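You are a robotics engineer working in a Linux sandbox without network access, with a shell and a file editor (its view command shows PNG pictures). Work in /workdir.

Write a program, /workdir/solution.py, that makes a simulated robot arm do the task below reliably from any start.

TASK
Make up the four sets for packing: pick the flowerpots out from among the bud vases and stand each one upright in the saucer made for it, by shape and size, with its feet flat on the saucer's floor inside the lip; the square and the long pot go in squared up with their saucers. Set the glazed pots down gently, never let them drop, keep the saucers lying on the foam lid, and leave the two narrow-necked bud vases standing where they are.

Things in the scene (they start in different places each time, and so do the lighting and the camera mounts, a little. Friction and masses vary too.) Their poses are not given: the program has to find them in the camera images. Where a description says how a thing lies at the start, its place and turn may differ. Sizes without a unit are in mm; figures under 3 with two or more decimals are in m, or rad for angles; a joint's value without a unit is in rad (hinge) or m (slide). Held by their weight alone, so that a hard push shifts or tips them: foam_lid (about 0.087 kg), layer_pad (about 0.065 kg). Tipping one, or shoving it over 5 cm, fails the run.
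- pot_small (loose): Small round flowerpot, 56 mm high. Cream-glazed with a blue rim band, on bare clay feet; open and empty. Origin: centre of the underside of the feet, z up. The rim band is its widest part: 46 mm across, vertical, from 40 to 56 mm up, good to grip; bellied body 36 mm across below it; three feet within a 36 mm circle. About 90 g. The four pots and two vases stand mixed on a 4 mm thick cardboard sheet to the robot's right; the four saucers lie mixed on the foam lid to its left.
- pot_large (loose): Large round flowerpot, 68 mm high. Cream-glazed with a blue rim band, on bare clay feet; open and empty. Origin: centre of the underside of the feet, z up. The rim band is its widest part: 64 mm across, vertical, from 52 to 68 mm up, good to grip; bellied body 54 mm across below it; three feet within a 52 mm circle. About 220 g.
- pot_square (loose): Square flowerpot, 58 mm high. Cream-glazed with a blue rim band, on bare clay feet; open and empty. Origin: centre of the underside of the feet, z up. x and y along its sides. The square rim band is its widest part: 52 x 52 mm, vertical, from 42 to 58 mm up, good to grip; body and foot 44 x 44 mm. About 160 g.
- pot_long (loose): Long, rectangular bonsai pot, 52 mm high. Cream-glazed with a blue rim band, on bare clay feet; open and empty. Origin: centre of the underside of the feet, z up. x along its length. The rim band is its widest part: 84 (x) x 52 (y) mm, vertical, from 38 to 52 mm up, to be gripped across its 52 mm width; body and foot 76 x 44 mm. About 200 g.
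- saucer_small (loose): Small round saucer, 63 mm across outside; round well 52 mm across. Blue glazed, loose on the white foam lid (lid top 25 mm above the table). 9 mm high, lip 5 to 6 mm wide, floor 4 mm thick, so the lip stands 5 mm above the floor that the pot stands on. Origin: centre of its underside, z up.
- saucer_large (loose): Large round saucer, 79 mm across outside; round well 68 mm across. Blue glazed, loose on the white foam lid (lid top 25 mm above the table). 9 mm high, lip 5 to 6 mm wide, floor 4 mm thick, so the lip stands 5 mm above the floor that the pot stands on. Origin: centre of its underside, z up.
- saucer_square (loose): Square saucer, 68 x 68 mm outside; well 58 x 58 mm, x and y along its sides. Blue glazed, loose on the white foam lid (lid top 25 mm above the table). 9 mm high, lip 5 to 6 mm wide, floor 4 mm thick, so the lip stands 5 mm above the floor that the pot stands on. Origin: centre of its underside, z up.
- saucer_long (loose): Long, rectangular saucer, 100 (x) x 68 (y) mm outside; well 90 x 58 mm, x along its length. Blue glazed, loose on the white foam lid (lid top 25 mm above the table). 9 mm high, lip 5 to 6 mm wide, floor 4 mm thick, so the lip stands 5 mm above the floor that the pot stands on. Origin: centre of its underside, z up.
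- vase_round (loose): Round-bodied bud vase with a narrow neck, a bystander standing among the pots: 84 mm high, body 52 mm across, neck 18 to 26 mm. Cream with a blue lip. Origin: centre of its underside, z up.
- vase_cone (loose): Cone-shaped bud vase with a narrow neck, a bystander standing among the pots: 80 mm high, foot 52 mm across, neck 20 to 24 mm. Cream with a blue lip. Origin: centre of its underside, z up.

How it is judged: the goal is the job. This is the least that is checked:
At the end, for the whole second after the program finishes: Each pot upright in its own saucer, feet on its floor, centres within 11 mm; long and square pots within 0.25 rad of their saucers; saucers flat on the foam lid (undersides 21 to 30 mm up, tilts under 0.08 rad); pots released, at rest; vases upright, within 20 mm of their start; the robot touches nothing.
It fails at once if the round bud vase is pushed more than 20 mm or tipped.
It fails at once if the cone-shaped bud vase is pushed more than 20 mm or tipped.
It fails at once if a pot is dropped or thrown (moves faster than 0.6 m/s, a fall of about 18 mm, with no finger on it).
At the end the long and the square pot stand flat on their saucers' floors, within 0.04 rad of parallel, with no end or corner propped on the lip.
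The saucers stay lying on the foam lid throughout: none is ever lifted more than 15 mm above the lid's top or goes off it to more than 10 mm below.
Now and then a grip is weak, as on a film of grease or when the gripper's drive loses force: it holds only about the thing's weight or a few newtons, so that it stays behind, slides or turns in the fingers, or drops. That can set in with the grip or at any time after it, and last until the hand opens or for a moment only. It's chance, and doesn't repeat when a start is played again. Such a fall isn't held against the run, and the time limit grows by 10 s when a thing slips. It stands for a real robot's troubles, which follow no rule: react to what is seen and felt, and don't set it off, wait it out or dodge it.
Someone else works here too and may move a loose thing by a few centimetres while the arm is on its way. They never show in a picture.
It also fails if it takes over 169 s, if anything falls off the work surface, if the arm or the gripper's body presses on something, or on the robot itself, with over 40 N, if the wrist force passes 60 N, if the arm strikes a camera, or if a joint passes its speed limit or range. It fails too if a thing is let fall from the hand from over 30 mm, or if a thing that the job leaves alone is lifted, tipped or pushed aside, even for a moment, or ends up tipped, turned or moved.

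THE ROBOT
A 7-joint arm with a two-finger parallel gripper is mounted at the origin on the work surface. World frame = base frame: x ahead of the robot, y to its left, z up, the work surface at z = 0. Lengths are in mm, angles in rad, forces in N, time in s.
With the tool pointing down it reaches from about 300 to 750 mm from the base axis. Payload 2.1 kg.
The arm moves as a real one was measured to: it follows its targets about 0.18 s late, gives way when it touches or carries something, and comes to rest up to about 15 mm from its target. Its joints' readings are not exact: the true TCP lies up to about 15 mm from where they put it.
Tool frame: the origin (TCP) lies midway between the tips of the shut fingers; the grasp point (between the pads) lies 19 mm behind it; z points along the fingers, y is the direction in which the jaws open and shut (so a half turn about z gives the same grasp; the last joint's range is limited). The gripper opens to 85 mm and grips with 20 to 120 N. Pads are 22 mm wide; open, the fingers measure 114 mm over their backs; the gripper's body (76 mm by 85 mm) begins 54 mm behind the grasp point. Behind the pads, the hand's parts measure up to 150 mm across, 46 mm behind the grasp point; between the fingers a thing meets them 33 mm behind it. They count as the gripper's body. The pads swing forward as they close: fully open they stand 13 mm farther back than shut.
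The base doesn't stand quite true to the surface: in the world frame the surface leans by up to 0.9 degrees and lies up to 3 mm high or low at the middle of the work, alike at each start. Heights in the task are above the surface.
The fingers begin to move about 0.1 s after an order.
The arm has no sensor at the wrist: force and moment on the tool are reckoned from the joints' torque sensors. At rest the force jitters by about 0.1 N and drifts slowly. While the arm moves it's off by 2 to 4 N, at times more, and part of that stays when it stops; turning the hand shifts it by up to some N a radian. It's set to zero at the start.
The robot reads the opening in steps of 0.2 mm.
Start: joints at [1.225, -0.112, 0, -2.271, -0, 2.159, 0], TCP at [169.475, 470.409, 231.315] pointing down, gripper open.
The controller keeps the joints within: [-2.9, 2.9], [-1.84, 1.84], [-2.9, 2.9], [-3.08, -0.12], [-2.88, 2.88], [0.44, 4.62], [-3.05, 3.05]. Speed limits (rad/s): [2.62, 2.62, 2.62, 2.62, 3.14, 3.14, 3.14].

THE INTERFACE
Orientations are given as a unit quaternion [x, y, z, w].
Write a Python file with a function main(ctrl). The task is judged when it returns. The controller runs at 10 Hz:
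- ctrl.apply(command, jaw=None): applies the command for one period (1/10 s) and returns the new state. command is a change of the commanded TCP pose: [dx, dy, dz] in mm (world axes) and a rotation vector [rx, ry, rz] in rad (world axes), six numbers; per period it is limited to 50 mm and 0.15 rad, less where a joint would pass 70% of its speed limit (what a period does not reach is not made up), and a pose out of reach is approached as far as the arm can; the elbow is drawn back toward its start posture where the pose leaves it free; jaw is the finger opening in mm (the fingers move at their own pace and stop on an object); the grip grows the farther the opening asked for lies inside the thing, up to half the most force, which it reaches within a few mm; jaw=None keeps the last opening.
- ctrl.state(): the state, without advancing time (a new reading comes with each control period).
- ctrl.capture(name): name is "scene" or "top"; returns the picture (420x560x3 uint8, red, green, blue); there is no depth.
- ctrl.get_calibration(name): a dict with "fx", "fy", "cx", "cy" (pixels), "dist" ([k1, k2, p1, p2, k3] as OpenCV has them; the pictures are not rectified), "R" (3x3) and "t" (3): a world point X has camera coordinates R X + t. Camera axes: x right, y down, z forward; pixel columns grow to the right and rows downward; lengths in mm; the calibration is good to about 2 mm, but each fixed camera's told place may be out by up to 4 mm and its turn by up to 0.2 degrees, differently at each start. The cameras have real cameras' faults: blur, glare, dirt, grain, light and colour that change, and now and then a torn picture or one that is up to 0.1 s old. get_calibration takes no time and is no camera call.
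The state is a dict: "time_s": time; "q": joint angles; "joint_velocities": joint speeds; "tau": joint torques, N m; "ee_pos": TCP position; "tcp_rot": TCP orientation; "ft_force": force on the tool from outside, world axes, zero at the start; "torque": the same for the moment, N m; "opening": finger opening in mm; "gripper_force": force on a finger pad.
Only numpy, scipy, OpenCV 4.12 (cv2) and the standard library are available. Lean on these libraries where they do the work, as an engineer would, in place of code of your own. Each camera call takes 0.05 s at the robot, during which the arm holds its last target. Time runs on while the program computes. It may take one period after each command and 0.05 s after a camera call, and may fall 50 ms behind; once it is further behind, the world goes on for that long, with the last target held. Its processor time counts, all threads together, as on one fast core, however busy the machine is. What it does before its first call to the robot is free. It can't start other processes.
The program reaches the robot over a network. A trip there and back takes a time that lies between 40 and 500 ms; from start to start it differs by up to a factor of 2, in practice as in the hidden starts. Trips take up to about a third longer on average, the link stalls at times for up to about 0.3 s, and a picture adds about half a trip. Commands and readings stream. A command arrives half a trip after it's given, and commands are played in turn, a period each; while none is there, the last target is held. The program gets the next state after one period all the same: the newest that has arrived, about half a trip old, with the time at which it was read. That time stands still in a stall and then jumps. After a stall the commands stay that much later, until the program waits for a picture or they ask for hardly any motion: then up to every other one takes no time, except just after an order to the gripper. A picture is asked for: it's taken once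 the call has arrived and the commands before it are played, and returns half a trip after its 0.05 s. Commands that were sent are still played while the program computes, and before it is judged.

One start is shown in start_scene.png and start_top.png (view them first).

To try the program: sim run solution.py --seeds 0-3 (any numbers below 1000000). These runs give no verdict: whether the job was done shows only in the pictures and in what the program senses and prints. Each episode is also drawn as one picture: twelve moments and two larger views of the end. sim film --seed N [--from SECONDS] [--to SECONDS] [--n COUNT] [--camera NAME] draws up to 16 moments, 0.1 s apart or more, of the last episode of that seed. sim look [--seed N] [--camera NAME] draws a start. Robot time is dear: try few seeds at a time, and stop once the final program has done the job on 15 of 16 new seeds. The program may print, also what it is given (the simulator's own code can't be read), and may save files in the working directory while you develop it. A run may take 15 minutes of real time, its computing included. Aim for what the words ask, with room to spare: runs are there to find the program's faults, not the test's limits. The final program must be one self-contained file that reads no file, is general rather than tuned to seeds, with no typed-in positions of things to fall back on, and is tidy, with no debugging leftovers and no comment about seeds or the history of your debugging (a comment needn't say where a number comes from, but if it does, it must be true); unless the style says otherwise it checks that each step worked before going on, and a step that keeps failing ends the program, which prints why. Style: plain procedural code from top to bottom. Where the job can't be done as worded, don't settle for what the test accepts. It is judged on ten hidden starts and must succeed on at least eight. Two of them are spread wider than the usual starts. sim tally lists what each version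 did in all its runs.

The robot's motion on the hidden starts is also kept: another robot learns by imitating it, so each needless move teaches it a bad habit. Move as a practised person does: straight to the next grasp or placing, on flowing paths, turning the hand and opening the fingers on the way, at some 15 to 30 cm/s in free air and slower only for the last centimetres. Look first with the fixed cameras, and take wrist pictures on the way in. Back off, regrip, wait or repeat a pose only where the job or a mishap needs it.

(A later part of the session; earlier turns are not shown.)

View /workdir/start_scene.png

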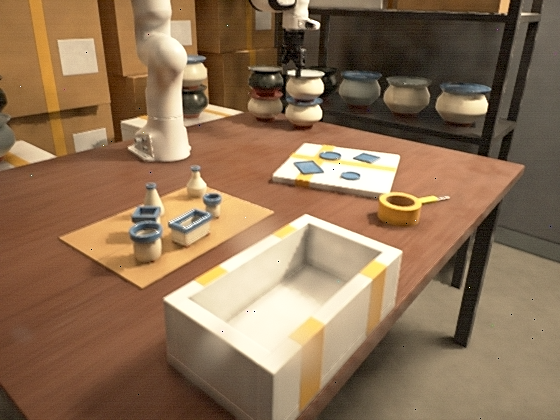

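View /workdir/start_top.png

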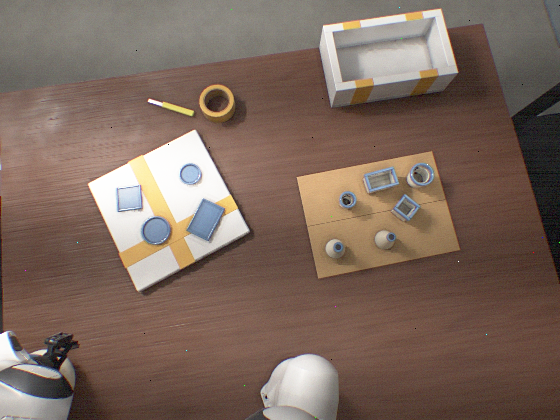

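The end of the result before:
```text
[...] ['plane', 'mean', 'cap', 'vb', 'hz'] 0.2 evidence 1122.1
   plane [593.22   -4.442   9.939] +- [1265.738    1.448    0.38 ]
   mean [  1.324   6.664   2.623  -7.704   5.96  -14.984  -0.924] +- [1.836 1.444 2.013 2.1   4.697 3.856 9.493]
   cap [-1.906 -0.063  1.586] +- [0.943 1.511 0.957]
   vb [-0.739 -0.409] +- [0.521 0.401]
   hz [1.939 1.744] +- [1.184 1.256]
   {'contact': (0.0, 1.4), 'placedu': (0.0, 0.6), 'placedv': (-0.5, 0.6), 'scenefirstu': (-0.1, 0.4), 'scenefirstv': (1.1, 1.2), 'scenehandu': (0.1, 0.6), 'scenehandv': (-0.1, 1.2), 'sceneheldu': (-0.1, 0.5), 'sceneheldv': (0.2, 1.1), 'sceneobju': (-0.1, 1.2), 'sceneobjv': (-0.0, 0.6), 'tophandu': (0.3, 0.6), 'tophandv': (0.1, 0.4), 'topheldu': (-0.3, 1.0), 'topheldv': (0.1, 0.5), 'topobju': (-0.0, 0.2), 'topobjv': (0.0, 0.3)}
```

```bash
cd /workdir; cat > solution.py <<'E'
"""Stand four flowerpots in their saucers and leave the two bud vases alone.

Things are found by laying their known outlines on the edges in the two fixed cameras. The same is
done for the robot's own wrist cap (top camera) and gripper (scene camera), and one Kalman filter
turns all of it into joint errors, camera errors and the poses of the things.

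Units are mm, rad, N and s. Poses are 4x4 matrices in the frame of the work surface. The hand's
frame has its origin at the TCP, z up along the gripper and y along the jaws.
"""
from itertools import permutations
from types import SimpleNamespace

import cv2
import numpy as np
from scipy.spatial.transform import Rotation

cv2.setNumThreads(1)

# The things. "half" and "body" are half sizes of the blue band and of what is below it,
# "band" is the height at which the blue begins.
POTS = {
    "long": dict(round=False, half=(42, 26), body=(38, 22), band=38, height=52, weight=2.0),
    "large": dict(round=True, half=(32, 32), body=(27, 27), band=52, height=68, weight=2.2),
    "square": dict(round=False, half=(26, 26), body=(22, 22), band=42, height=58, weight=1.6),
    "small": dict(round=True, half=(23, 23), body=(18, 18), band=40, height=56, weight=0.9),
}
SAUCERS = {"long": (50, 34), "large": (39.5, 39.5), "square": (34, 34), "small": (31.5, 31.5)}
VASE = dict(round=True, half=(12.5, 12.5), body=(26, 26), band=74, height=82)
SHEET, LID, FLOOR = 4.0, 25.0, 4.0
WORK_AREA = np.array([[200.0, -620.0], [740.0, 620.0]])

# The arm's geometry: (a, d, quarter turns of twist) per link, and the dark cap on link 6.
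LINKS = [(0, 333, 0), (0, 0, -1), (0, 316, 1), (82.5, 0, 1), (-82.5, 384, -1), (0, 0, 1), (88, 0, 1)]
TOOL = 280.4
FLIP = np.diag([1.0, -1.0, -1.0, 1.0])
CAP_CENTRE, CAP_RADII, CAP_SLANT = (88.0, 72.4, 1.0), (34.0, 33.0), 0.25

# The arm's behaviour, fitted to recorded motion (N m, N m/rad and N m/mm^2).
FRICTION = np.array([0.8, 0.85, 0.85, 1.15, 1.5, 0.72, 0.37])
JOINT_STIFFNESS = np.diag([100, 44, 140, 27, 62, 42, 6.5])
TOOL_STIFFNESS = np.diag([260e-6] * 3 + [12] * 3)
ELBOW_PULL = np.array([0, 0, 0.065, 0, 0.065, 0, 0])

# Calibration from which the filter starts, and the lenses' colour fringes.
JOINT_ERRORS = (0.0015, 0.006, 0.002, -0.0073, 0.0067, -0.0165, 0.0)
SURFACE_LIFT_AND_LEAN = (0.8, -0.004, 0.0099)
FRINGE = {"top": 0.003, "scene": 0.0}

# Where the filter keeps what. Four numbers per thing follow: x, y, z and yaw, in the hand's frame if held.
JOINTS, SURFACE = np.arange(7), np.arange(7, 10)
CAMERAS = {"top": np.arange(10, 16), "scene": np.arange(16, 22)}

PERIOD = 0.1
SPEED, CLIMB_SPEED, TOUCH_SPEED, TURN_RATE = 270.0, 160.0, 20.0, 1.1
GRIP_DEPTH = 22.0  # of the fingertips below a pot's rim
CELL = 2.0  # of the plan views in which things are searched for
TRIES = 4


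class Failure(Exception):
    """A step keeps failing."""


class Slip(Exception):
    """The pot has left the fingers."""


# ---------------------------------------------------------------- geometry

def pose(position, yaw=0.0):
    c, s = np.cos(yaw), np.sin(yaw)
    x, y, z = position
    return np.array([[c, -s, 0, x], [s, c, 0, y], [0, 0, 1, z], [0, 0, 0, 1]])


def yaw_of(T):
    return np.arctan2(T[1, 0], T[0, 0])


def bearing_of(T):
    return np.arctan2(T[1, 3], T[0, 3])


def wrap(angle, period=2 * np.pi):
    return (angle + period / 2) % period - period / 2


def turn(rotvec):
    return cv2.Rodrigues(np.array(rotvec, float))[0]


def placed(T, points):
    return np.asarray(points, float) @ T[:3, :3].T + T[:3, 3]


def difference(A, B):
    """The shift and rotation vector that take pose B to pose A."""
    return np.r_[A[:3, 3] - B[:3, 3], Rotation.from_matrix(A[:3, :3] @ B[:3, :3].T).as_rotvec()]


def nudged(T, change):
    out = T.copy()
    out[:3, 3] += change[:3]
    out[:3, :3] = turn(change[3:]) @ T[:3, :3]
    return out


def frames(q):
    """The seven link frames and the hand's frame."""
    T, out = np.eye(4), []
    for (a, d, twist), angle in zip(LINKS, q):
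        c, s, ca, sa = np.cos(angle), np.sin(angle), 1 - abs(twist), twist
        T = T @ np.array([[c, -s, 0, a], [s * ca, c * ca, -sa, -d * sa], [s * sa, c * sa, ca, d * ca], [0, 0, 0, 1]])
        out.append(T)
    return out + [T @ pose((0, 0, TOOL)) @ FLIP]


def jacobian(links):
    axes = np.array([T[:3, 2] for T in links[:7]])
    levers = links[-1][:3, 3] - np.array([T[:3, 3] for T in links[:7]])
    return np.c_[np.cross(axes, levers), axes].T


def ring(is_round, half, z):
    angles = np.arange(24) * np.pi / 12
    xy = np.c_[np.cos(angles), np.sin(angles)] if is_round else np.array([[1, 1], [-1, 1], [-1, -1], [1, -1]])
    return np.c_[xy * half, np.full(len(xy), z)]


def prism(is_round, half, bottom, top):
    return np.r_[ring(is_round, half, bottom), ring(is_round, half, top)]


def bar(a, b, radius, half_width):
    """A finger link between the points a and b of the hand's y-z plane."""
    disc = ring(True, radius, 0)[::3, :2]
    return np.vstack([np.c_[np.full(16, x), np.r_[a + disc, b + disc]] for x in (-half_width, half_width)])


def tip_height(opening):
    """How far the fingertips stand back from the TCP."""
    return 57.5 - np.sqrt(57.5 ** 2 - (opening / 2 - 5.7) ** 2)


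def gripper_parts(opening):
    """Convex pieces of the gripper: five per finger, the pad first, then the palm and the mount."""
    y, tip = opening / 2, tip_height(opening)
    knuckle, drive, pivot = np.array([[13.2, 101.7], [30.6, 107.7], [y + 7.5, tip + 44.2]])
    heel = pivot + (18, 6.5)
    span = np.linalg.norm(heel - drive)
    u = (heel - drive) / span
    along = (31.8 ** 2 - 48 ** 2 + span ** 2) / (2 * span)
    elbow = drive + along * u + np.sqrt(31.8 ** 2 - along ** 2) * np.array([-u[1], u[0]])
    finger = [prism(False, (11, 4.25), tip, tip + 39) + (0, y + 4.25, 0),
              bar(knuckle, pivot, 4, 15), bar(drive, elbow, 4, 4), bar(elbow, heel, 4.5, 13),
              np.r_[bar(heel, pivot, 5, 13), bar(pivot, pivot - (2, 10), 4, 11)]]
    palm = np.r_[ring(False, (12, 33), 127), ring(False, (18, 33), 102), ring(False, (18, 25), 80)]
    return finger + [part * (1, -1, 1) for part in finger] + [palm, prism(True, 37.5, 127, 173.4)]


def cap_rim():
    u, v, _ = ring(True, CAP_RADII, 0).T
    return np.c_[u * np.cos(CAP_SLANT), -u * np.sin(CAP_SLANT), v] + CAP_CENTRE


def arm_parts(links):
    """Capsules that enclose the arm."""
    circle = ring(True, 1, 0)[::2]
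    ball = np.r_[circle, circle[:, [0, 2, 1]], circle[:, [2, 0, 1]]]
    bones = [(1, (0, 0, 0), 2, (0, 0, 0), 95), (2, (0, 0, 0), 3, (0, 0, 0), 105),
             (3, (-82.5, 0, 0), 4, (0, 0, -200), 75), (4, (0, 20, -200), 4, (0, 75, 0), 65),
             (4, (0, 0, 0), 6, (0, 0, 0), 62), (6, (0, 0, -55), 6, (0, 0, 80), 55), (6, (0, 0, 80), 6, (45, 45, 80), 40)]
    return [np.r_[placed(links[i], a) + r * ball, placed(links[j], b) + r * ball] for i, a, j, b, r in bones]


def symmetry(thing):
    return np.pi / 2 if thing.half[0] == thing.half[1] else np.pi


def solids(thing):
    """Upright prisms (half sizes, bottom, top) that enclose a thing, the blue one last."""
    if thing.role == "vase":
        return [(thing.body, 0, 42), ((19, 19), 42, 58), ((13, 13), 58, 84)]
    if thing.role == "pot":
        return [(thing.body, 0, thing.band), (thing.half, thing.band, thing.height)]
    return [(thing.half, 0, thing.height)]


def side_gap(is_round, half, points):
    """Level distance from points to the side of an upright prism at the origin."""
    if is_round:
        return np.linalg.norm(points[..., :2], axis=-1) - half[0]
    beyond = np.abs(points[..., :2]) - half
    return np.linalg.norm(np.maximum(beyond, 0), axis=-1) + np.minimum(beyond.max(-1), 0)


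# ---------------------------------------------------------------- what is known

def make_things():
    """The things, in the order in which they are searched for.

    "base" is the height that a thing stands at, "views" counts the pictures that went into its pose,
    "usual" is how well it has matched in the scene camera, and "confirmed" says that the top camera
    has just had a second look at it.
    """
    specs = [dict(pot, role="pot", kind=kind, base=SHEET, wall=6) for kind, pot in POTS.items()]
    specs += [dict(role="saucer", kind=kind, round=POTS[kind]["round"], half=half, body=half, band=0, height=9,
                   base=LID, wall=0) for kind, half in SAUCERS.items()]
    specs += [dict(VASE, role="vase", kind=kind, base=SHEET, wall=5) for kind in ("first", "second")]
    return [SimpleNamespace(**spec, name=f"{spec['kind']} {spec['role']}", slots=22 + 4 * i + np.arange(4),
                            lost=True, held=False, seated=False, confirmed=False, usual=0.0,
                            views=dict(top=0, scene=0))
            for i, spec in enumerate(specs)]


def make_job(ctrl):
    things, state = make_things(), ctrl.state()
    blank = np.zeros(4 * len(things))
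    spread = np.r_[[0.004] * 7, 1.5, 0.003, 0.002, ([2.5] * 3 + [0.0022] * 3) * 2, blank]
    start = frames(state["q"])[-1]
    return SimpleNamespace(
        ctrl=ctrl, state=state, calibration={name: ctrl.get_calibration(name) for name in CAMERAS},
        things=things, pots={t.kind: t for t in things if t.role == "pot"},
        saucers={t.kind: t for t in things if t.role == "saucer"},
        x=np.r_[JOINT_ERRORS, SURFACE_LIFT_AND_LEAN, np.zeros(12), blank], P=np.diag(spread ** 2),
        command=start, wanted=start, push=np.zeros(7), holding=None, grip_width=0.0)


def to_surface(x):
    """The transform from the robot's base to the work surface."""
    lift, lean_x, lean_y = x[SURFACE]
    T = pose((0, 0, 500 * lean_x - lift))
    T[:3, :3] = turn((-lean_y, lean_x, 0))
    return T


def true_frames(x, q):
    T = to_surface(x)
    return [T @ link for link in frames(q + x[JOINTS])]


def hand_pose(job, x=None, q=None):
    return true_frames(job.x if x is None else x, job.state["q"] if q is None else q)[-1]


def thing_pose(job, thing, x=None, q=None):
    values = (job.x if x is None else x)[thing.slots]
    T = pose(values[:3], values[3])
    return hand_pose(job, x, q) @ T if thing.held else T


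def camera(job, name, x=None):
    x = job.x if x is None else x
    told, error, T = job.calibration[name], x[CAMERAS[name]], to_surface(x)
    return dict(told, R=told["R"] @ turn(error[3:]) @ T[:3, :3].T, eye=placed(T, error[:3] - told["R"].T @ told["t"]))


def project(cam, points):
    local = (np.asarray(points, float) - cam["eye"]) @ cam["R"].T
    u = local[..., :2] / local[..., 2:]
    r2 = (u * u).sum(-1, keepdims=True)
    k1, k2, _, _, k3 = cam["dist"]
    return u * (1 + r2 * (k1 + r2 * (k2 + r2 * k3))) * (cam["fx"], cam["fy"]) + (cam["cx"], cam["cy"])


def linearise(job, function, slots):
    value = function(job.x)
    H = np.zeros((len(value), len(job.x)))
    for i in slots:
        x = job.x.copy()
        x[i] += 1e-5
        H[:, i] = (function(x) - value) / 1e-5
    return value, H


def fuse(job, function, slots, measured, noise):
    """Kalman update with a measurement of function(x). Doubtful ones count less, wild ones are refused."""
    value, H = linearise(job, function, slots)
    surprise = measured - value
    S = H @ job.P @ H.T + noise
    doubt = np.sqrt(surprise @ np.linalg.solve(S, surprise))
    if doubt > 4.5:
        return False
    S += noise * max(doubt ** 2 / 4 - 1, 0)
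    gain = job.P @ H.T @ np.linalg.inv(S)
    job.x = job.x + gain @ surprise
    job.P = job.P - gain @ S @ gain.T
    return True


def restate(job, thing, function, spread):
    """Replace a thing's pose by function(x), give or take spread."""
    value, H = linearise(job, function, np.r_[JOINTS, SURFACE, thing.slots])
    F = np.eye(len(job.x))
    F[thing.slots] = H
    job.x[thing.slots] = value
    job.P = F @ job.P @ F.T
    job.P[thing.slots, thing.slots] += np.square(spread)
    thing.views = dict(top=0, scene=0)


# ---------------------------------------------------------------- outlines in pictures

def hull(cam, points):
    return cv2.convexHull(project(cam, points).astype(np.float32))[:, 0].astype(float)


def sides(polygon):
    along = np.roll(polygon, -1, 0) - polygon
    length = np.linalg.norm(along, axis=1) + 1e-9
    return along, length, np.c_[along[:, 1], -along[:, 0]] / length[:, None]


def border(polygon, spacing=1.0):
    """Evenly spaced points on a convex polygon, and the outward normals there."""
    along, length, normals = sides(polygon)
    ends = np.cumsum(length)
    s = np.arange(spacing / 2, ends[-1], spacing)
    i = np.searchsorted(ends, s)
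    return polygon[i] + along[i] * (1 - (ends[i] - s) / length[i])[:, None], normals[i]


def outside(points, polygons, margin):
    free = np.ones(len(points), bool)
    for polygon in polygons:
        normals = sides(polygon)[2]
        free &= (points @ normals.T - (polygon * normals).sum(1)).max(1) > margin
    return free


def silhouette(polygons):
    """The border of a union of convex polygons."""
    points, normals = [], []
    for i, polygon in enumerate(polygons):
        p, n = border(polygon)
        keep = outside(np.r_[p + 0.3 * n, p + 2.5 * n], polygons[:i] + polygons[i + 1:], 0).reshape(2, -1).all(0)
        points.append(p[keep])
        normals.append(n[keep])
    return np.vstack(points), np.vstack(normals)


def gradient(channel, blur=0.8):
    channel = cv2.GaussianBlur(channel, (0, 0), blur)
    return cv2.merge([cv2.Sobel(channel, -1, 1, 0, scale=1 / 8), cv2.Sobel(channel, -1, 0, 1, scale=1 / 8)])


def directions(edges, grain):
    """Gradients scaled to unit length where they stand out from the grain."""
    return edges / np.sqrt(edges[..., 0] ** 2 + edges[..., 1] ** 2 + np.float32(grain ** 2))[..., None]


def sample(field, points):
    return cv2.remap(field, points.astype(np.float32), None, cv2.INTER_LINEAR)


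def develop(name, image):
    """Clean a picture of dead pixels and colour fringes. Warmth (red less blue) shows the blue glaze in any light."""
    median = cv2.medianBlur(image, 3)
    red, green, blue = cv2.split(np.where(cv2.absdiff(image, median) > 90, median, image).astype(np.float32))
    rows, cols = red.shape
    red, blue = [cv2.warpAffine(channel, cv2.getRotationMatrix2D(((cols - 1) / 2, (rows - 1) / 2), 0, scale),
                                (cols, rows), borderMode=cv2.BORDER_REPLICATE)
                 for channel, scale in ((red, 1 - FRINGE[name]), (blue, 1 + FRINGE[name]))]
    colour_edges = gradient(red - blue)
    return SimpleNamespace(name=name, warmth=red - blue, colour_edges=colour_edges,
                           light_edges=gradient((red + green + blue) / 3),
                           grain=1.0 + 1.5 * np.median(np.abs(colour_edges[::4, ::4])))


def take_picture(job, name):
    picture = develop(name, job.ctrl.capture(name))
    job.state = job.ctrl.state()
    picture.q, picture.opening = job.state["q"], job.state["opening"]
    picture.drift = PERIOD * np.linalg.norm(jacobian(frames(picture.q))[:3] @ job.state["joint_velocities"])
    return picture


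def draw_shapes(job, picture):
    """Note where in a picture the robot and the things are expected."""
    cam, links = camera(job, picture.name), true_frames(job.x, picture.q)
    picture.gripper = [hull(cam, placed(links[-1], part)) for part in gripper_parts(picture.opening)]
    picture.arm = [hull(cam, part) for part in arm_parts(links)] if picture.name == "top" else []
    picture.shapes, picture.depth = {}, {}
    for thing in job.things:
        if not thing.lost:
            T = thing_pose(job, thing, q=picture.q)
            picture.shapes[thing.name] = [hull(cam, placed(T, prism(thing.round, *solid))) for solid in solids(thing)]
            picture.depth[thing.name] = np.linalg.norm(T[:2, 3] - cam["eye"][:2])


def best_shift(picture, edges, covers, points, normals, spread):
    """The whole-pixel shift, within three spreads, that best lays an outline on the uncovered edges.

    Also returns the score there (1 is perfect) and which of the points are uncovered.
    """
    mask = np.ones(picture.warmth.shape, np.float32)
    for polygon in covers:
        cv2.fillConvexPoly(mask, np.round(polygon * 16).astype(np.int32), 0, shift=4)
    mask = cv2.erode(mask, np.ones((3, 3)))
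    shifts = np.stack(np.meshgrid(*[np.arange(-r, r + 1) for r in np.ceil(3 * spread)]), -1).reshape(-1, 2)
    stride = 1 + len(points) // 130
    at = shifts[:, None] + points[::stride]
    free = sample(mask, at)
    agreement = np.einsum("spk,pk->sp", directions(sample(edges, at), picture.grain), normals[::stride])
    scores = (agreement * free).sum(1) / np.maximum(free.sum(1), 0.4 * free.shape[1])
    best = (scores - 0.02 * ((shifts / spread) ** 2).sum(1)).argmax()
    return shifts[best], scores[best], sample(mask, (points + shifts[best])[None])[0] > 0.5


def snap(edges, points, normals, shift, modes):
    """Robust sub-pixel fit of an outline: its shift, then the amounts of further modes, and their covariance."""
    A = np.c_[normals, modes]
    fit = np.r_[shift, np.zeros(A.shape[1] - 2)]
    prior = np.diag([1e-3, 1e-3] + [1.0] * (A.shape[1] - 2))
    t = np.linspace(-2, 2, 17)
    for scale in (1.0, 1.0, 0.5, 0.5):
        at = points + fit[:2] + (A[:, 2:] @ fit[2:])[:, None] * normals
        profile = np.einsum("ptk,pk->pt", sample(edges, at[:, None] + t[:, None] * normals[:, None]), normals)
        peak = np.maximum(profile.max(1), 1e-3)
        bump = np.maximum(profile - 0.6 * peak[:, None], 0)
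        offset = bump @ t / (bump.sum(1) + 1e-9)
        weight = np.minimum(peak / np.median(peak), 1) ** 2 * (np.abs(t[profile.argmax(1)]) < 2) * (peak > 0.5)
        weight /= 1 + (offset / scale) ** 2
        H = A.T @ (A * weight[:, None]) + prior
        fit += np.linalg.solve(H, A.T @ (weight * offset) - prior[:, 2:] @ fit[2:])
    return fit, 0.6 ** 2 * np.linalg.inv(H)


# ---------------------------------------------------------------- measuring things and the hand

def covers_of(job, picture, thing):
    """What may hide a thing or be mistaken for it."""
    covers = picture.gripper + picture.arm
    for other in job.things:
        if other is thing or other.lost or (other.role == "saucer" and other.kind == thing.kind):
            continue
        nearer = thing.role == "saucer" or picture.depth[other.name] < picture.depth[thing.name]
        covers = covers + (picture.shapes[other.name] if nearer else picture.shapes[other.name][-1:])
    return covers


def measure_thing(job, picture, thing, spread):
    """Fit the blue part of a thing near where it is expected. None if it is mostly hidden."""
    cam, T = camera(job, picture.name), thing_pose(job, thing, q=picture.q)
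    bottom = thing.band + 5  # the lowest part of the glaze is too dark to look blue
    points, normals = border(hull(cam, placed(T, prism(thing.round, thing.half, bottom, thing.height))))
    inner, middle = np.zeros(len(points)), (0, 0, (bottom + thing.height) / 2)
    if picture.name == "top" and thing.wall:
        p, n = border(hull(cam, placed(T, ring(thing.round, np.subtract(thing.half, thing.wall + 1.5), thing.height))))
        points, normals, inner = np.r_[points, p], np.r_[normals, -n], np.r_[inner, np.ones(len(p))]
        middle = (0, 0, thing.height - 2)
    shift, score, free = best_shift(picture, picture.colour_edges, covers_of(job, picture, thing),
                                    points, normals, np.array(spread))
    if free.mean() < 0.35:
        return None
    centre = project(cam, placed(T, middle))
    lever = points - centre
    turning = 0.2 * (lever[:, 1] * normals[:, 0] - lever[:, 0] * normals[:, 1])
    with_yaw = picture.name == "top" and not thing.round
    fit, cov = snap(picture.colour_edges, points[free], normals[free], shift,
                    np.c_[1 - inner, inner, turning * with_yaw][free])
    return SimpleNamespace(score=score, share=free.mean(), shift=fit[:2], pixel=centre + fit[:2], cov=cov[:2, :2],
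                           middle=middle, yaw=yaw_of(T) + 0.2 * fit[4] if with_yaw else None,
                           yaw_variance=0.2 ** 2 * cov[4, 4])


def fuse_thing(job, picture, thing, seen):
    def pixel(x):
        return project(camera(job, picture.name, x), placed(thing_pose(job, thing, x, picture.q), seen.middle))

    slots = np.r_[CAMERAS[picture.name], SURFACE, thing.slots, JOINTS[:7 * thing.held]]
    # Further pictures of the same view repeat its bias, so they count less.
    bias = np.array((0.2, 0.2) if picture.name == "top" else (0.45, 0.35)) * (1 + thing.views[picture.name])
    if not fuse(job, pixel, slots, seen.pixel, seen.cov + np.diag((bias / seen.share) ** 2)):
        return False
    if seen.yaw is not None:
        fuse(job, lambda x: x[thing.slots[3:]], thing.slots[3:], seen.yaw, np.eye(1) * (seen.yaw_variance + 0.006 ** 2))
    thing.views[picture.name] += 1
    return True


def hand_outline(job, picture):
    """The outline of the wrist cap (top camera) or of the gripper (scene camera), and what covers it."""
    cam, links = camera(job, picture.name), true_frames(job.x, picture.q)
    if picture.name == "top":
        return *border(hull(cam, placed(links[5], cap_rim()))), []
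    points, normals = silhouette(picture.gripper)
    covers = [hull(cam, placed(links[-1], prism(True, 45, 174, 230)))]
    to_eye = cam["eye"] - links[-1][:3, 3]
    for thing in job.things:
        if thing.held:
            near_pad = picture.gripper[0 if links[-1][:3, 1] @ to_eye > 0 else 5]
            keep = outside(points, picture.shapes[thing.name], 1.5) | ~outside(points, [near_pad], 0.1)
            points, normals = points[keep], normals[keep]
        elif thing.role != "saucer" and not thing.lost and picture.depth[thing.name] < np.hypot(*to_eye[:2]) + 40:
            covers += picture.shapes[thing.name]
    return points, normals, covers


def sight_hand(job, picture):
    """Correct the joints' readings by where a picture shows the hand."""
    link, middle, bias = (5, CAP_CENTRE, (0.35, 0.3)) if picture.name == "top" else (-1, (0, 0, 70), (0.3, 0.6))

    def pixel(x):
        return project(camera(job, picture.name, x), placed(true_frames(x, picture.q)[link], middle))

    slots = np.r_[JOINTS, SURFACE, CAMERAS[picture.name]]
    expected, H = linearise(job, pixel, slots)
    points, normals, covers = hand_outline(job, picture)
    spread = np.sqrt(np.diag(H @ job.P @ H.T) + 0.7 ** 2) * (1.8 if picture.name == "top" else 1)
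    shift, score, free = best_shift(picture, picture.light_edges, covers, points, normals, spread)
    if score < 0.45 or free.sum() < 40:
        return
    fit, cov = snap(picture.light_edges, points[free], normals[free], shift, np.ones(free.sum()))
    noise = cov[:2, :2] + np.diag((np.multiply(bias, 0.8) / score) ** 2 + (picture.drift / 2) ** 2)
    if not fuse(job, pixel, slots, expected + fit[:2], noise) and score > 0.85:
        # A clear sighting that does not fit means that the joints are farther off than was thought.
        job.P[JOINTS, JOINTS] += 0.006 ** 2
        fuse(job, pixel, slots, expected + fit[:2], noise)


# ---------------------------------------------------------------- finding things

def stencil(is_round, half, wall, yaw):
    """The edge directions of a blue shape seen from above; a wall makes it a ring."""
    n = int(np.hypot(*half) / CELL) + 3
    out, count = np.zeros((2 * n + 1, 2 * n + 1, 2), np.float32), 0
    for size, sign in [(np.add(half, 1), 1)] + [(np.subtract(half, wall + 0.5), -1)] * (wall > 0):
        points, normals = border(placed(pose((0, 0, 0), yaw), ring(is_round, size, 0))[:, :2] / CELL + n, 0.5)
        col, row = np.round(points).astype(int).T
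        np.add.at(out, (row, col), sign * normals)
        count += len(points)
    return out / count


def plan_view(job, top, area, height):
    """The top picture's edge directions, laid out on a level plane."""
    X, Y = np.meshgrid(*[np.arange(low, high, CELL) for low, high in area.T])
    plan = sample(top.warmth, project(camera(job, "top"), np.dstack([X, Y, np.full_like(X, height)])))
    return cv2.split(directions(gradient(plan, 1.0), top.grain))


def match(plan, template):
    return sum(cv2.filter2D(plan[k], -1, template[..., k], borderType=cv2.BORDER_CONSTANT) for k in (0, 1))


def search(job, top, thing, area):
    """The best (score, xy, yaw) for an upright thing in an area, away from the other things."""
    plan = plan_view(job, top, area, thing.base + thing.height - 3)
    free = np.ones(plan[0].shape, np.float32)
    for other in job.things:
        stacked = (thing.role, other.role) == ("pot", "saucer") or (other.seated and other.kind == thing.kind)
        if not (other is thing or other.lost or other.held or stacked):
            col, row = (job.x[other.slots[:2]] - area[0]) / CELL
            cv2.circle(free, (int(col), int(row)), int((min(other.body) + min(thing.body) - 6) / CELL), 0, -1)
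    best = (-1.0, None, 0.0)
    for yaw in [0.0] if thing.round else np.arange(0, symmetry(thing) - 0.01, np.pi / 16):
        scores = match(plan, stencil(thing.round, thing.half, thing.wall, yaw))
        if thing.role == "vase":
            belly = match(plan_view(job, top, area, thing.base + 18), stencil(True, thing.body, 0, 0.0))
            scores = 0.6 * scores + 0.5 * cv2.dilate(belly, np.ones((5, 5)))
        _, score, _, cell = cv2.minMaxLoc(scores * free)
        if score > best[0]:
            best = (score, area[0] + np.array(cell) * CELL, yaw)
    return best


def area_around(points, margin):
    return np.array([np.min(points, 0) - margin, np.max(points, 0) + margin])


def locate(job, top, thing, area, least, height_spread=0.4):
    """Search an area for a thing and take up its pose afresh. False if nothing scores the least."""
    score, xy, yaw = search(job, top, thing, area)
    if score < least:
        return False
    restate(job, thing, lambda x: np.r_[xy, thing.base, yaw], (15, 15, height_spread, 0.2))
    thing.lost = False
    draw_shapes(job, top)
    seen = measure_thing(job, top, thing, (1, 1))
    if seen and seen.yaw is not None:
        job.x[thing.slots[3]] = seen.yaw
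        seen = measure_thing(job, top, thing, (1, 1))
    if seen:
        fuse_thing(job, top, thing, seen)
    return True


def starting_area(job, thing):
    """Pots and vases start together to the robot's right, saucers to its left; either may reach over the middle."""
    if thing.role == "vase":
        return area_around([job.x[pot.slots[:2]] for pot in job.pots.values()], 250)
    area = WORK_AREA + [[0, 0], [40, 0]]
    if thing.role == "saucer":
        area[0, 1] = -130
    else:
        area[1, 1] = 180
    return area


def survey(job):
    """Find everything from above, then tie the scene camera and the hand to it."""
    missing = list(job.things)
    for least in (0.78, 0.72, 0.66, 0.6, 0.55, 0.5, 0.5, 0.5):
        top = take_picture(job, "top")
        while missing and locate(job, top, missing[0], starting_area(job, missing[0]), least):
            missing.pop(0)
        if not missing:
            break
    else:
        raise Failure(f"cannot find the {missing[0].name}")
    scene, spread = take_picture(job, "scene"), 1.8
    for thing in [*job.saucers.values(), *job.pots.values()]:
        draw_shapes(job, scene)
        seen = measure_thing(job, scene, thing, (spread, spread))
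        if seen and seen.score > 0.55 and seen.share > 0.6 and fuse_thing(job, scene, thing, seen):
            spread, thing.usual = 0.7, seen.score
    sight_hand(job, scene)


def check_from_top(job, top):
    """Bring every standing thing in clear view up to date. Returns the names of those that were seen."""
    sighted = []
    draw_shapes(job, top)
    for thing in job.things:
        seen = None if thing.held or thing.lost else measure_thing(job, top, thing, (1, 1))
        if not seen or seen.share < 0.75:
            continue
        before = job.x[thing.slots[:2]]
        if seen.score > 0.55 and np.hypot(*seen.shift) < (2.5 if thing.role == "vase" else 1.5):
            if thing.views["top"] < 2 and thing.role != "vase":
                fuse_thing(job, top, thing, seen)
            sighted.append(thing.name)
        elif locate(job, top, thing, area_around([before], 130), 0.72):
            print(f"the {thing.name} is {np.linalg.norm(job.x[thing.slots[:2]] - before):.0f} mm from where it was")
            sighted.append(thing.name)
    return sighted


def look(job):
    """Take a picture with each camera while the hand is poised. Returns the scene picture."""
    top, scene = take_picture(job, "top"), take_picture(job, "scene")
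    sight_hand(job, top)
    draw_shapes(job, scene)
    sight_hand(job, scene)
    check_from_top(job, top)
    draw_shapes(job, scene)
    return scene


def still_there(job, scene, thing):
    """Whether the thing under the hand, which only the scene camera can see, has stayed put."""
    confirmed, thing.confirmed = thing.confirmed, False
    if confirmed:
        return True
    near, wide = measure_thing(job, scene, thing, (0.6, 0.6)), measure_thing(job, scene, thing, (9, 4))
    if wide and np.abs(wide.shift).max() > 2 and wide.score > max(0.6, near.score + 0.12 if near else 0):
        return False
    if not near or near.share < 0.55:
        return True
    if near.score < 0.6 * thing.usual:
        return False
    return near.score < 0.6 or np.all(np.abs(near.shift) < (1.8, 1.4)) and fuse_thing(job, scene, thing, near)


# ---------------------------------------------------------------- moving

def stiffness(J):
    return JOINT_STIFFNESS + J.T @ TOOL_STIFFNESS @ J


def load_torque(job, J):
    return (job.holding.weight if job.holding else 0.0) * J[2] / 1000


def send(job, change, jaw):
    job.state = job.ctrl.apply(change, jaw)
    job.command = nudged(job.command, change)
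    if job.holding and job.state["opening"] < job.grip_width - 3:
        raise Slip


def step(job, goal, jaw=None):
    """One period toward a pose. The arm is soft, so the order leads by what friction and the load hold back."""
    q = job.state["q"]
    links = frames(q)
    J = jacobian(links)
    inverse = np.linalg.pinv(J)
    wanted = links[-1] @ np.linalg.inv(hand_pose(job)) @ goal
    motion = difference(wanted, job.wanted)
    joint_motion = inverse @ motion - (np.eye(7) - inverse @ J) @ (ELBOW_PULL * q)
    job.push += (FRICTION * np.sign(joint_motion) - job.push) * np.minimum(np.abs(joint_motion) / 0.004, 0.55)
    give = J @ np.linalg.solve(stiffness(J), job.push + load_torque(job, J))
    change = difference(nudged(wanted, give + 0.3 * motion), job.command)
    change /= max(1, np.linalg.norm(change[:3]) / 48, np.linalg.norm(change[3:]) / 0.145)
    job.wanted = wanted
    send(job, change, jaw)


def hold(job, jaw):
    send(job, np.zeros(6), jaw)


def start_from_rest(job):
    """Let the next motion begin from where the arm has really come to rest."""
    links = frames(job.state["q"])
    J = jacobian(links)
    job.wanted = links[-1]
    job.push = stiffness(J) @ np.linalg.pinv(J) @ difference(job.command, links[-1]) - load_torque(job, J)


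def goal_now(job):
    """The pose that was last asked for."""
    return hand_pose(job) @ np.linalg.inv(frames(job.state["q"])[-1]) @ job.wanted


def obstacles(job, but=None):
    return [(t, thing_pose(job, t)) for t in job.things if not (t.held or t.lost or t is but)]


def safe_height(job, xy):
    """The TCP heights at which the hand and its load pass well over everything, at the points xy."""
    tiers = [(62.0, 0.0), (78.0, -35.0)]  # radius, and depth below the TCP
    if job.holding:
        pot = job.holding
        tiers.append((pot.half[0] if pot.round else np.hypot(*pot.half), -job.x[pot.slots[2]]))
    height = np.zeros(len(xy))
    for thing, T in obstacles(job):
        local = placed(np.linalg.inv(T), np.c_[xy, np.zeros(len(xy))])
        for half, _, top in solids(thing):
            gap = side_gap(thing.round, half, local)
            for radius, depth in tiers:
                height = np.maximum(height, T[2, 3] + top + depth + 24 - 1.5 * np.maximum(gap - radius - 12, 0))
    return height


def route(job, goal, rise):
    """Rows of (x, y, z, yaw), one per period: up by at least rise, in a low arc over the things, down to goal."""
    start = goal_now(job)
    a, b = start[:3, 3], goal[:3, 3]
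    share = np.linspace(0, 1, 60)
    xy = a[:2] + share[:, None] * (b - a)[:2]
    radius = np.linalg.norm(xy, axis=1)
    xy *= np.maximum(1, min(370, radius[0], radius[-1]) / radius)[:, None]
    z = np.maximum(safe_height(job, xy), (a[2] + rise) * (1 - share) + b[2] * share)
    corners = cv2.convexHull(np.r_[np.c_[share, z], [[0, -1e3], [1, -1e3]]].astype(np.float32))[:, 0]
    arc = corners[corners[:, 1] > -1e3]
    z = np.interp(share, *arc[np.argsort(arc[:, 0])].T)
    first, last = [bearing_of(T) + wrap(yaw_of(T) - bearing_of(T)) for T in (start, goal)]
    path = np.vstack([np.r_[a, first], np.c_[xy, z, first + share * (last - first)], np.r_[b, last]])
    legs = np.diff(path, axis=0)
    seconds = np.max([np.linalg.norm(legs[:, :3], axis=1) / SPEED, np.abs(legs[:, 2]) / CLIMB_SPEED,
                      np.abs(legs[:, 3]) / TURN_RATE], axis=0)
    clock = np.r_[0, np.cumsum(seconds + 1e-6)]
    ticks = np.linspace(0, clock[-1], int(np.ceil(clock[-1] / PERIOD)) + 1)
    window = np.hanning(9)[1:-1] / np.hanning(9).sum()
    return np.transpose([np.convolve(np.pad(np.interp(ticks, clock, column), (5, 8), "edge"), window, "valid")
                         for column in path.T])


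def travel(job, goal, jaw=None, rise=0.0):
    """Move through free air, setting the fingers once they are clear."""
    path = route(job, goal, rise)
    for i, row in enumerate(path):
        step(job, pose(row[:3], row[3]), jaw if i > len(path) / 3 else None)


def ease(u):
    u = np.clip(u, 0, 1)
    return u * u * (3 - 2 * u)


def descend(job, goal, creep=0.0):
    """Line up with goal on the way down to it. Returns whether something stopped the hand.

    With creep, the hand feels for contact from that far above goal to a little farther below it.
    """
    start_from_rest(job)
    offset = difference(hand_pose(job), goal)
    drop, offset[2] = offset[2], 0
    aside = max(np.hypot(*offset[:2]), 150 * np.abs(offset[3:]).max())
    lining, delay, falling = 3 + aside / 3, max(aside - 4, 0) / 3, 4 + drop / 10
    trim, forces, heights, z, patience = np.zeros(6), [], [], drop, 12
    for i in range(1, 80):
        miss = difference(goal, hand_pose(job)) * (1, 1, 0, 1, 1, 1)
        if i > lining + 4:
            trim += 0.15 * miss
        if not creep or z > creep + 0.5:
            z = drop + (creep - drop) * ease((i - delay) / falling)
        elif z > creep - 2.5 and np.hypot(*miss[:2]) > 2.5 and patience:
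            patience -= 1
        else:
            z = max(z - TOUCH_SPEED * PERIOD, -creep - 3)
        step(job, nudged(goal, offset * (1 - ease(i / lining)) + trim + (0, 0, z, 0, 0, 0)))
        forces.append(job.state["ft_force"][2])
        heights.append(hand_pose(job)[2, 3] - goal[2, 3])
        if i < 5:
            continue
        pressure = forces[-1] - np.median(forces[-12:-2])
        stalled = heights[-2] - heights[-1] < 0.8 and heights[-1] > z + 4
        if pressure > 7 or (creep and pressure > 3 and stalled):
            return True
        if creep and z <= -creep - 3 and i > delay + falling + 12 and heights[-5] - heights[-1] < 0.5:
            return True
        if not creep and i >= delay + falling + 1 and heights[-1] < 12:
            return False
    return True


def stand_clear(job, xy, radius):
    """Swing the arm just far enough aside for the top camera to see all within radius of xy."""
    cam, here = camera(job, "top"), goal_now(job)
    spot = project(cam, ring(True, radius, 50) + np.r_[xy, 0])
    raised = pose(np.r_[here[:2, 3] * min(1, 600 / np.hypot(*here[:2, 3])), 175 if job.holding else 145], yaw_of(here))
    q = job.state["q"].copy()
    for _ in range(4):
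        links = frames(q)
        q += np.linalg.pinv(jacobian(links)) @ difference(raised, links[-1])

    def cost(swing):
        links = frames(q + swing * np.eye(7)[0])
        parts = arm_parts(links) + [placed(links[-1], prism(True, 70, -40, 170))]
        return abs(swing) - 10 * outside(spot, [hull(cam, part) for part in parts], 2).mean()

    swing = min(np.arange(-0.9, 1.11, 0.08) - bearing_of(here), key=cost)
    travel(job, pose((0, 0, 0), swing) @ raised, rise=25)


def look_again(job, thing, xy):
    """Get out of the top camera's way and find a thing that should be near xy."""
    stand_clear(job, xy, 120 if thing.lost else 60 if thing.seated else 90)
    for attempt in range(TRIES):
        top = take_picture(job, "top")
        if thing.name in check_from_top(job, top):
            break
        if thing.lost and thing.role == "pot" and find_fallen(job, top, thing):
            break
        if attempt and not thing.lost and locate(job, top, thing, WORK_AREA, 0.72):
            break
    else:
        raise Failure(f"cannot find the {thing.name} standing anywhere")
    thing.confirmed = True


def find_fallen(job, top, pot):
    """Find a pot that has landed on its feet. The scene camera tells at what height."""
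    pot.base = LID / 2
    if not locate(job, top, pot, WORK_AREA, 0.72, height_spread=12):
        return False
    scene = take_picture(job, "scene")
    draw_shapes(job, scene)
    seen = measure_thing(job, scene, pot, (1.2, 3))
    if seen and seen.score > 0.6:
        fuse_thing(job, scene, pot, seen)
    pot.base = job.x[pot.slots[2]]
    return True


# ---------------------------------------------------------------- planning

def jaw_for(pot, play):
    return min(2 * pot.half[1] + play, 85.0)


def grip_height(pot):
    """Height of the TCP above a pot's feet."""
    return pot.height - GRIP_DEPTH - tip_height(2 * pot.half[1])


def seat_pose(job, pot):
    return thing_pose(job, job.saucers[pot.kind]) @ pose((0, 0, FLOOR))


def finger_room(pot, T, yaws, play, others):
    """For each yaw, the room between the open fingers around a pot at T and anything else."""
    points = np.vstack(gripper_parts(jaw_for(pot, play))[:10])
    points = points[points[:, 2] < 75] + (0, 0, grip_height(pot))
    clouds = np.array([placed(pose(T[:3, 3], yaw), points) for yaw in yaws])
    room = np.minimum(WORK_AREA[1, 0] - clouds[..., 0].max(1), 60)
    for thing, at in others:
        if thing.role != "saucer" and np.linalg.norm(at[:2, 3] - T[:2, 3]) < 170:
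            local = placed(np.linalg.inv(at), clouds)
            for half, _, top in solids(thing):
                gap, above = side_gap(thing.round, half, local), local[..., 2] - top
                room = np.minimum(room, np.where(above > 0, np.hypot(np.maximum(gap, 0), above), gap).min(1))
    return room


def hand_yaws(pot, T):
    """The yaws at which the hand fits a pot at T, within the last joint's range."""
    yaws = np.arange(24) * np.pi / 12 if pot.round else yaw_of(T) + np.arange(0, 6.2, symmetry(pot))
    twist = wrap(yaws - bearing_of(T))
    return bearing_of(T) + twist[np.abs(twist) < 2.5]


def crowding(room):
    return (np.maximum(22 - room, 0) / 6) ** 2


def plan_grasp(job, pot, at_pick, at_place, yaw_now):
    """The hand's yaws for taking and for placing a pot: room for the fingers, and little turning."""
    T, seat = thing_pose(job, pot), seat_pose(job, pot)
    picks, places = hand_yaws(pot, T), hand_yaws(pot, seat)
    room = finger_room(pot, T, picks, 26, at_pick)
    pick_cost = crowding(room) + 0.4 * np.abs(picks - yaw_now) + 0.15 * picks ** 2
    place_cost = crowding(finger_room(pot, seat, places, 18, at_place) + 4) + 0.1 * places ** 2
    cost = pick_cost[:, None] + place_cost + 0.4 * np.abs(places - picks[:, None])
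    i, j = np.unravel_index(cost.argmin(), cost.shape)
    return SimpleNamespace(cost=cost[i, j], pick=picks[i], place=places[j],
                           jaw=jaw_for(pot, np.clip(room[i] + 14, 16, 26)))


def hidden_share(cam, thing, T, others):
    points, _ = border(hull(cam, placed(T, prism(thing.round, thing.half, thing.band, thing.height))), 3.0)
    nearer = [hull(cam, placed(at, prism(other.round, other.half, 0, other.height))) for other, at in others
              if np.linalg.norm(at[:3, 3] - cam["eye"]) < np.linalg.norm(T[:3, 3] - cam["eye"])]
    return 1 - outside(points, nearer, 1.5).mean()


def plan_order(job):
    """The order of pots that leaves most room for the fingers and keeps each target in the scene camera's view."""
    cam, costs = camera(job, "scene"), {}
    vases = [(thing, T) for thing, T in obstacles(job) if thing.role == "vase"]

    def cost(kind, done):
        if (kind, done) not in costs:
            pot, saucer = job.pots[kind], job.saucers[kind]
            standing = [(p, thing_pose(job, p)) for k, p in job.pots.items() if k != kind and k not in done]
            seated = [(job.pots[k], seat_pose(job, job.pots[k])) for k in done]
            costs[kind, done] = (plan_grasp(job, pot, vases + standing, seated, 0.0).cost
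                                 + 3 * hidden_share(cam, saucer, thing_pose(job, saucer), standing + seated)
                                 + 2 * hidden_share(cam, pot, thing_pose(job, pot), standing))
        return costs[kind, done]

    best = min(permutations(job.pots), key=lambda kinds: sum(cost(k, frozenset(kinds[:i])) for i, k in enumerate(kinds)))
    return [job.pots[kind] for kind in best]


# ---------------------------------------------------------------- taking and placing

def close_fingers(job, jaw):
    """Close until the fingers have stopped."""
    start = before = job.state["opening"]
    for _ in range(15):
        hold(job, jaw)
        now = job.state["opening"]
        if now < start - 3 and abs(now - before) < 0.5 and (job.state["gripper_force"] > 1 or now < jaw + 1):
            return
        before = now


def open_fingers(job, jaw):
    """Open until the fingers are well on their way."""
    start = job.state["opening"]
    for _ in range(15):
        hold(job, jaw)
        if job.state["opening"] > (start + jaw) / 2 - 2:
            return


def take(job, pot, plan):
    """Go to a pot and grip it by its band. False if that has to be tried again."""
    T = thing_pose(job, pot)
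    height = max(T[2, 3] + pot.height + 18, safe_height(job, T[None, :2, 3])[0] - 12)
    travel(job, pose(np.r_[T[:2, 3], height], plan.pick), plan.jaw)
    if not still_there(job, look(job), pot):
        print(f"the {pot.name} seems to have been moved")
        return False
    T = thing_pose(job, pot)
    yaw = plan.pick if pot.round else plan.pick + wrap(yaw_of(T) - plan.pick, symmetry(pot))
    if descend(job, pose(T[:3, 3] + (0, 0, grip_height(pot)), yaw)):
        print(f"the fingers met something on the way to the {pot.name}")
        return False
    width = 2 * pot.half[1]
    close_fingers(job, width - 14)
    if abs(job.state["opening"] - (width - 1)) > 4 or job.state["gripper_force"] < 15:
        print(f"no firm grip on the {pot.name}: {job.state['opening']:.0f} mm, {job.state['gripper_force']:.0f} N")
        open_fingers(job, plan.jaw)
        return False

    def in_hand(x):
        """The pads centre the pot between them and square it up."""
        along, _, up = (np.linalg.inv(hand_pose(job, x)) @ thing_pose(job, pot, x))[:3, 3]
        return np.array([along, 0, up, np.round(wrap(yaw_of(T) - yaw) / (np.pi / 2)) * np.pi / 2])

    restate(job, pot, in_hand, (0.8, 0.4, 0.7, 0.004))
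    pot.held, pot.seated = True, False
    job.holding, job.grip_width = pot, job.state["opening"]
    return True


def check_hold(job, scene, pot):
    """See whether the pot still sits in the fingers as it was taken."""
    near, wide = measure_thing(job, scene, pot, (0.6, 0.6)), measure_thing(job, scene, pot, (1.5, 3))
    if wide and np.hypot(*wide.shift) > 3 and wide.score > max(0.7, near.score + 0.15 if near else 0):
        print(f"the {pot.name} has slid in the fingers")
        restate(job, pot, lambda x: x[pot.slots], (3, 0, 10, 0))
        fuse_thing(job, scene, pot, wide)
    elif near and near.score > 0.6:
        fuse_thing(job, scene, pot, near)


def hand_for_seat(job, pot, yaw):
    """The hand's pose, near a yaw, that stands the held pot in the middle of its saucer, squared up."""
    seat, inside = seat_pose(job, pot), job.x[pot.slots]
    if not pot.round:
        yaw += wrap(yaw_of(seat) - inside[3] - yaw, symmetry(pot))
    return pose(seat[:3, 3], yaw) @ pose(-inside[:3])


def let_go(job, pot):
    """Stop pressing, and open the fingers."""
    def on_saucer(x):
        T = thing_pose(job, pot, x)
        return np.r_[T[:2, 3], LID + FLOOR, yaw_of(T)]

    start_from_rest(job)
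    job.holding, job.push = None, np.zeros(7)
    step(job, hand_pose(job))
    hold(job, jaw_for(pot, 18))
    restate(job, pot, on_saucer, (1.0, 1.0, 0.4, 0.01))
    pot.held, pot.seated, pot.base = False, True, LID + FLOOR
    open_fingers(job, jaw_for(pot, 18))


def place(job, pot, plan):
    """Carry the held pot to its saucer and lower it until its feet are felt on the floor."""
    def feet(x):
        return thing_pose(job, pot, x)[2:3, 3]

    saucer, slots = job.saucers[pot.kind], np.r_[JOINTS, SURFACE, pot.slots]
    rise, stopped_at = 40, None
    for _ in range(TRIES):
        travel(job, hand_for_seat(job, pot, plan.place) @ pose((0, 0, 30)), rise=rise)
        scene, rise = look(job), 0
        check_hold(job, scene, pot)
        if not still_there(job, scene, saucer):
            print(f"the {saucer.name} seems to have been moved")
            look_again(job, saucer, job.x[saucer.slots[:2]])
            continue
        H = linearise(job, feet, slots)[1]
        doubt = np.sqrt(H @ job.P @ H.T).item()
        goal = hand_for_seat(job, pot, plan.place)
        descend(job, goal, creep=7 + 2 * doubt)
        proud = feet(job.x)[0] - LID - FLOOR
        # Stopping high on a saucer that has been looked at again means that the pot hangs low in the fingers.
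        if proud < max(3.2, 2.5 * doubt) or (stopped_at is not None and np.linalg.norm(goal[:2, 3] - stopped_at) < 4):
            if abs(proud) < 3.2:
                fuse(job, feet, slots, LID + FLOOR, np.eye(1) * 0.7 ** 2)
            let_go(job, pot)
            return
        print(f"the {pot.name} stopped {proud:.0f} mm above its saucer's floor")
        stopped_at = hand_pose(job)[:2, 3]
        look_again(job, saucer, job.x[saucer.slots[:2]])
    raise Failure(f"cannot seat the {pot.name}")


def well_seated(job, pot):
    offset = np.linalg.inv(seat_pose(job, pot)) @ thing_pose(job, pot)
    if pot.round:
        return pot.seated and np.hypot(*offset[:2, 3]) < 7.5
    return pot.seated and np.abs(offset[:2, 3]).max() < 6.5 and abs(wrap(yaw_of(offset), symmetry(pot))) < 0.04


def move_pot(job, pot):
    """One try at getting a pot into its saucer. After a mishap the pot is found again for the next try."""
    others = obstacles(job, but=pot)
    plan = plan_grasp(job, pot, others, others, yaw_of(goal_now(job)))
    if not take(job, pot, plan):
        look_again(job, pot, job.x[pot.slots[:2]])
        return
    try:
        place(job, pot, plan)
    except Slip:
        print(f"the {pot.name} slipped out of the fingers")
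        pot.held, pot.lost, job.holding = False, True, None
        look_again(job, pot, hand_pose(job)[:2, 3])


def make_up_sets(job):
    survey(job)
    order = plan_order(job)
    tries = dict.fromkeys(job.pots, 0)
    while True:
        waiting = [pot for pot in order if not well_seated(job, pot)]
        unchecked = [pot for pot in order if not pot.views["top"] and not pot.confirmed]
        if waiting:
            pot = waiting[0]
            tries[pot.kind] += 1
            if tries[pot.kind] > TRIES + 1:
                raise Failure(f"cannot get the {pot.name} into its saucer")
            move_pot(job, pot)
        elif unchecked:
            look_again(job, unchecked[-1], job.x[unchecked[-1].slots[:2]])
        else:
            return


def main(ctrl):
    job = make_job(ctrl)
    try:
        make_up_sets(job)
    except Failure as reason:
        print(f"stopped: {reason}")
        return
    for pot in job.pots.values():
        offset = np.linalg.inv(seat_pose(job, pot)) @ thing_pose(job, pot)
        askew = "" if pot.round else f", {abs(wrap(yaw_of(offset), symmetry(pot))):.3f} rad askew"
        print(f"the {pot.name} stands in its saucer, {np.hypot(*offset[:2, 3]):.1f} mm off centre{askew}")
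E
cat > dev/run.py <<'E'
import pickle,time,traceback,copy,os
import numpy as np
ns={'__name__':'sol'}
exec(compile(open('/workdir/solution.py').read(),'solution.py','exec'),ns)
class Rec:
    def __init__(s,c): s.c=c;s.log=[]
    def apply(s,cmd,jaw=None):
        r=s.c.apply(cmd,jaw);s.log.append(('apply',np.array(cmd),jaw,r));return r
    def state(s):
        r=s.c.state();s.log.append(('state',r));return r
    def capture(s,n):
        r=s.c.capture(n);s.log.append(('capture',n,r));return r
    def get_calibration(s,n):
        r=s.c.get_calibration(n);s.log.append(('cal',n,r));return r
    def note(s,*a): s.log.append(('note',)+a)
def main(ctrl):
    r=Rec(ctrl)
    ns['print']=lambda *a:(print('[%.1f]'%ctrl.state()['time_s'],*a),r.note('print',*map(str,a)))
    def wrap(name,pre=None,post=None):
        f=ns[name]
        def g(*a,**k):
            if pre: pre(*a,**k)
            v=f(*a,**k)
            if post: post(v,*a,**k)
            return v
        ns[name]=g
    snap=lambda job,*a:r.note('job',copy.deepcopy({k:v for k,v in vars(job).items() if k!='ctrl'}))
    wrap('look',snap);wrap('stand_clear',None,lambda v,job,*a:snap(job))
    wrap('measure_thing',None,lambda v,job,p,t,sp:r.note('meas',p.name,t.name,tuple(sp),v and np.r_[v.score,v.share,v.shift].round(2)))
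    wrap('search',None,lambda v,job,p,t,*a:r.note('search',t.name,*v))
    wrap('take',lambda job,pot,plan:r.note('plan',pot.name,plan))
    wrap('close_fingers',None,lambda v,*a:r.note('close'))
    wrap('descend',None,lambda v,job,goal,creep=0:r.note('touch' if creep else 'down',v,creep,ns['difference'](goal,ns['hand_pose'](job))))
    def pf(job,fn,sl,m,noise):
        if len(m.shape if hasattr(m,'shape') else ())==1 and 0 in sl and len(sl)==16: r.note('hand','top' if 10 in sl else 'scene',m-fn(job.x))
    wrap('fuse',pf)
    if os.path.exists('/workdir/dev/inject.py'): exec(open('/workdir/dev/inject.py').read(),dict(ns=ns,wrap=wrap,r=r,np=np))
    try: ns['main'](r)
    except Exception: print(traceback.format_exc())
    f='/workdir/data/run_%d.pkl'%int(time.time()*1000);print(f)
    pickle.dump(r.log,open(f,'wb'))
E
sed -i "s/print(k,o,/print(k,[p.kind for p in o],/; s/job.pots\[o\[0\]\]/o[0]/" dev/dry.py; OMP_NUM_THREADS=1 python3 dev/dry.py && sim run dev/run.py --seeds 8-13 | grep -v drawn
```

```text
0 ['small', 'large', 'square', 'long'] 2.03 0.17 [ 1.372 -0.006  0.009] maxx 583.0 39
1 ['large', 'long', 'square', 'small'] 1.85 0.13 [ 0.145 -0.002  0.01 ] maxx 648.0 33
2 ['large', 'square', 'small', 'long'] 1.73 0.14 [ 1.72  -0.006  0.01 ] maxx 607.0 44
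3 ['long', 'large', 'square', 'small'] 1.93 0.17 [ 0.983 -0.004  0.009] maxx 634.0 37
4 ['large', 'long', 'square', 'small'] 2.04 0.11 [ 1.033 -0.006  0.01 ] maxx 634.0 35
5 ['large', 'square', 'long', 'small'] 1.71 0.14 [ 1.088 -0.005  0.009] maxx 649.0 35
6 ['square', 'long', 'small', 'large'] 1.82 0.15 [ 0.968 -0.004  0.009] maxx 568.0 32
7 ['long', 'large', 'square', 'small'] 1.86 0.15 [ 1.225 -0.004  0.009] maxx 586.0 35
8 ['long', 'large', 'square', 'small'] 1.77 0.13 [ 0.468 -0.004  0.008] maxx 649.0 37
9 ['long', 'square', 'large', 'small'] 1.78 0.16 [ 1.3   -0.005  0.011] maxx 584.0 41
10 ['large', 'long', 'square', 'small'] 1.99 0.13 [ 0.214 -0.006  0.01 ] maxx 579.0 37
11 ['large', 'long', 'square', 'small'] 1.76 0.12 [ 0.629 -0.004  0.01 ] maxx 626.0 36
seed 8: ran (48.15 s, 1.25 s of it while the program computed)
  peaks (forces smoothed over 0.04 s; joint_speed as a share of its limit): {'wrist_N': 9.29, 'joint_speed': 0.28}
  printed:
    [46.8] the long pot stands in its saucer, 2.0 mm off centre, 0.000 rad askew
    [46.8] the large pot stands in its saucer, 0.6 mm off centre
    [46.8] the square pot stands in its saucer, 1.0 mm off centre, 0.005 rad askew
    [46.8] the small pot stands in its saucer, 1.4 mm off centre
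    /workdir/data/run_1799226385483.pkl
seed 9: ran (49.61 s, 0.95 s of it while the program computed)
  peaks (forces smoothed over 0.04 s; joint_speed as a share of its limit): {'wrist_N': 11.63, 'joint_speed': 0.36}
  printed:
    [48.2] the long pot stands in its saucer, 4.5 mm off centre, 0.002 rad askew
    [48.2] the large pot stands in its saucer, 0.9 mm off centre
    [48.2] the square pot stands in its saucer, 2.4 mm off centre, 0.007 rad askew
    [48.2] the small pot stands in its saucer, 0.7 mm off centre
    /workdir/data/run_1799226384657.pkl
seed 10: ran (54.65 s, 0.82 s of it while the program computed)
  peaks (forces smoothed over 0.04 s; joint_speed as a share of its limit): {'wrist_N': 11.03, 'joint_speed': 0.54}
  printed:
    [27.9] no firm grip on the square pot: 57 mm, 1 N
    [53.3] the long pot stands in its saucer, 0.6 mm off centre, 0.002 rad askew
    [53.3] the large pot stands in its saucer, 1.1 mm off centre
    [53.3] the square pot stands in its saucer, 0.7 mm off centre, 0.005 rad askew
    [53.3] the small pot stands in its saucer, 0.4 mm off centre
    /workdir/data/run_1799226416749.pkl
seed 11: ran (57.59 s, 1.19 s of it while the program computed)
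  peaks (forces smoothed over 0.04 s; joint_speed as a share of its limit): {'wrist_N': 13.28, 'joint_speed': 0.27}
  printed:
    [24.5] the long pot stopped 6 mm above its saucer's floor
    [56.2] the long pot stands in its saucer, 0.5 mm off centre, 0.005 rad askew
    [56.2] the large pot stands in its saucer, 0.3 mm off centre
    [56.2] the square pot stands in its saucer, 2.8 mm off centre, 0.009 rad askew
    [56.2] the small pot stands in its saucer, 2.2 mm off centre
    /workdir/data/run_1799226419174.pkl
seed 12: ran (53.97 s, 1.21 s of it while the program computed)
  peaks (forces smoothed over 0.04 s; joint_speed as a share of its limit): {'wrist_N': 10.21, 'joint_speed': 0.39}
  printed:
    [20.8] the small saucer seems to have been moved
    [52.6] the long pot stands in its saucer, 0.5 mm off centre, 0.001 rad askew
    [52.6] the large pot stands in its saucer, 2.2 mm off centre
    [52.6] the square pot stands in its saucer, 1.2 mm off centre, 0.001 rad askew
    [52.6] the small pot stands in its saucer, 2.6 mm off centre
    /workdir/data/run_1799226521990.pkl
seed 13: ran (47.13 s, 1.2 s of it while the program computed)
  peaks (forces smoothed over 0.04 s; joint_speed as a share of its limit): {'wrist_N': 12.37, 'joint_speed': 0.27}
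  printed:
    [45.8] the long pot stands in its saucer, 2.5 mm off centre, 0.006 rad askew
    [45.8] the large pot stands in its saucer, 0.6 mm off centre
    [45.8] the square pot stands in its saucer, 1.0 mm off centre, 0.006 rad askew
    [45.8] the small pot stands in its saucer, 0.7 mm off centre
    /workdir/data/run_1799226502743.pkl
6 run
```

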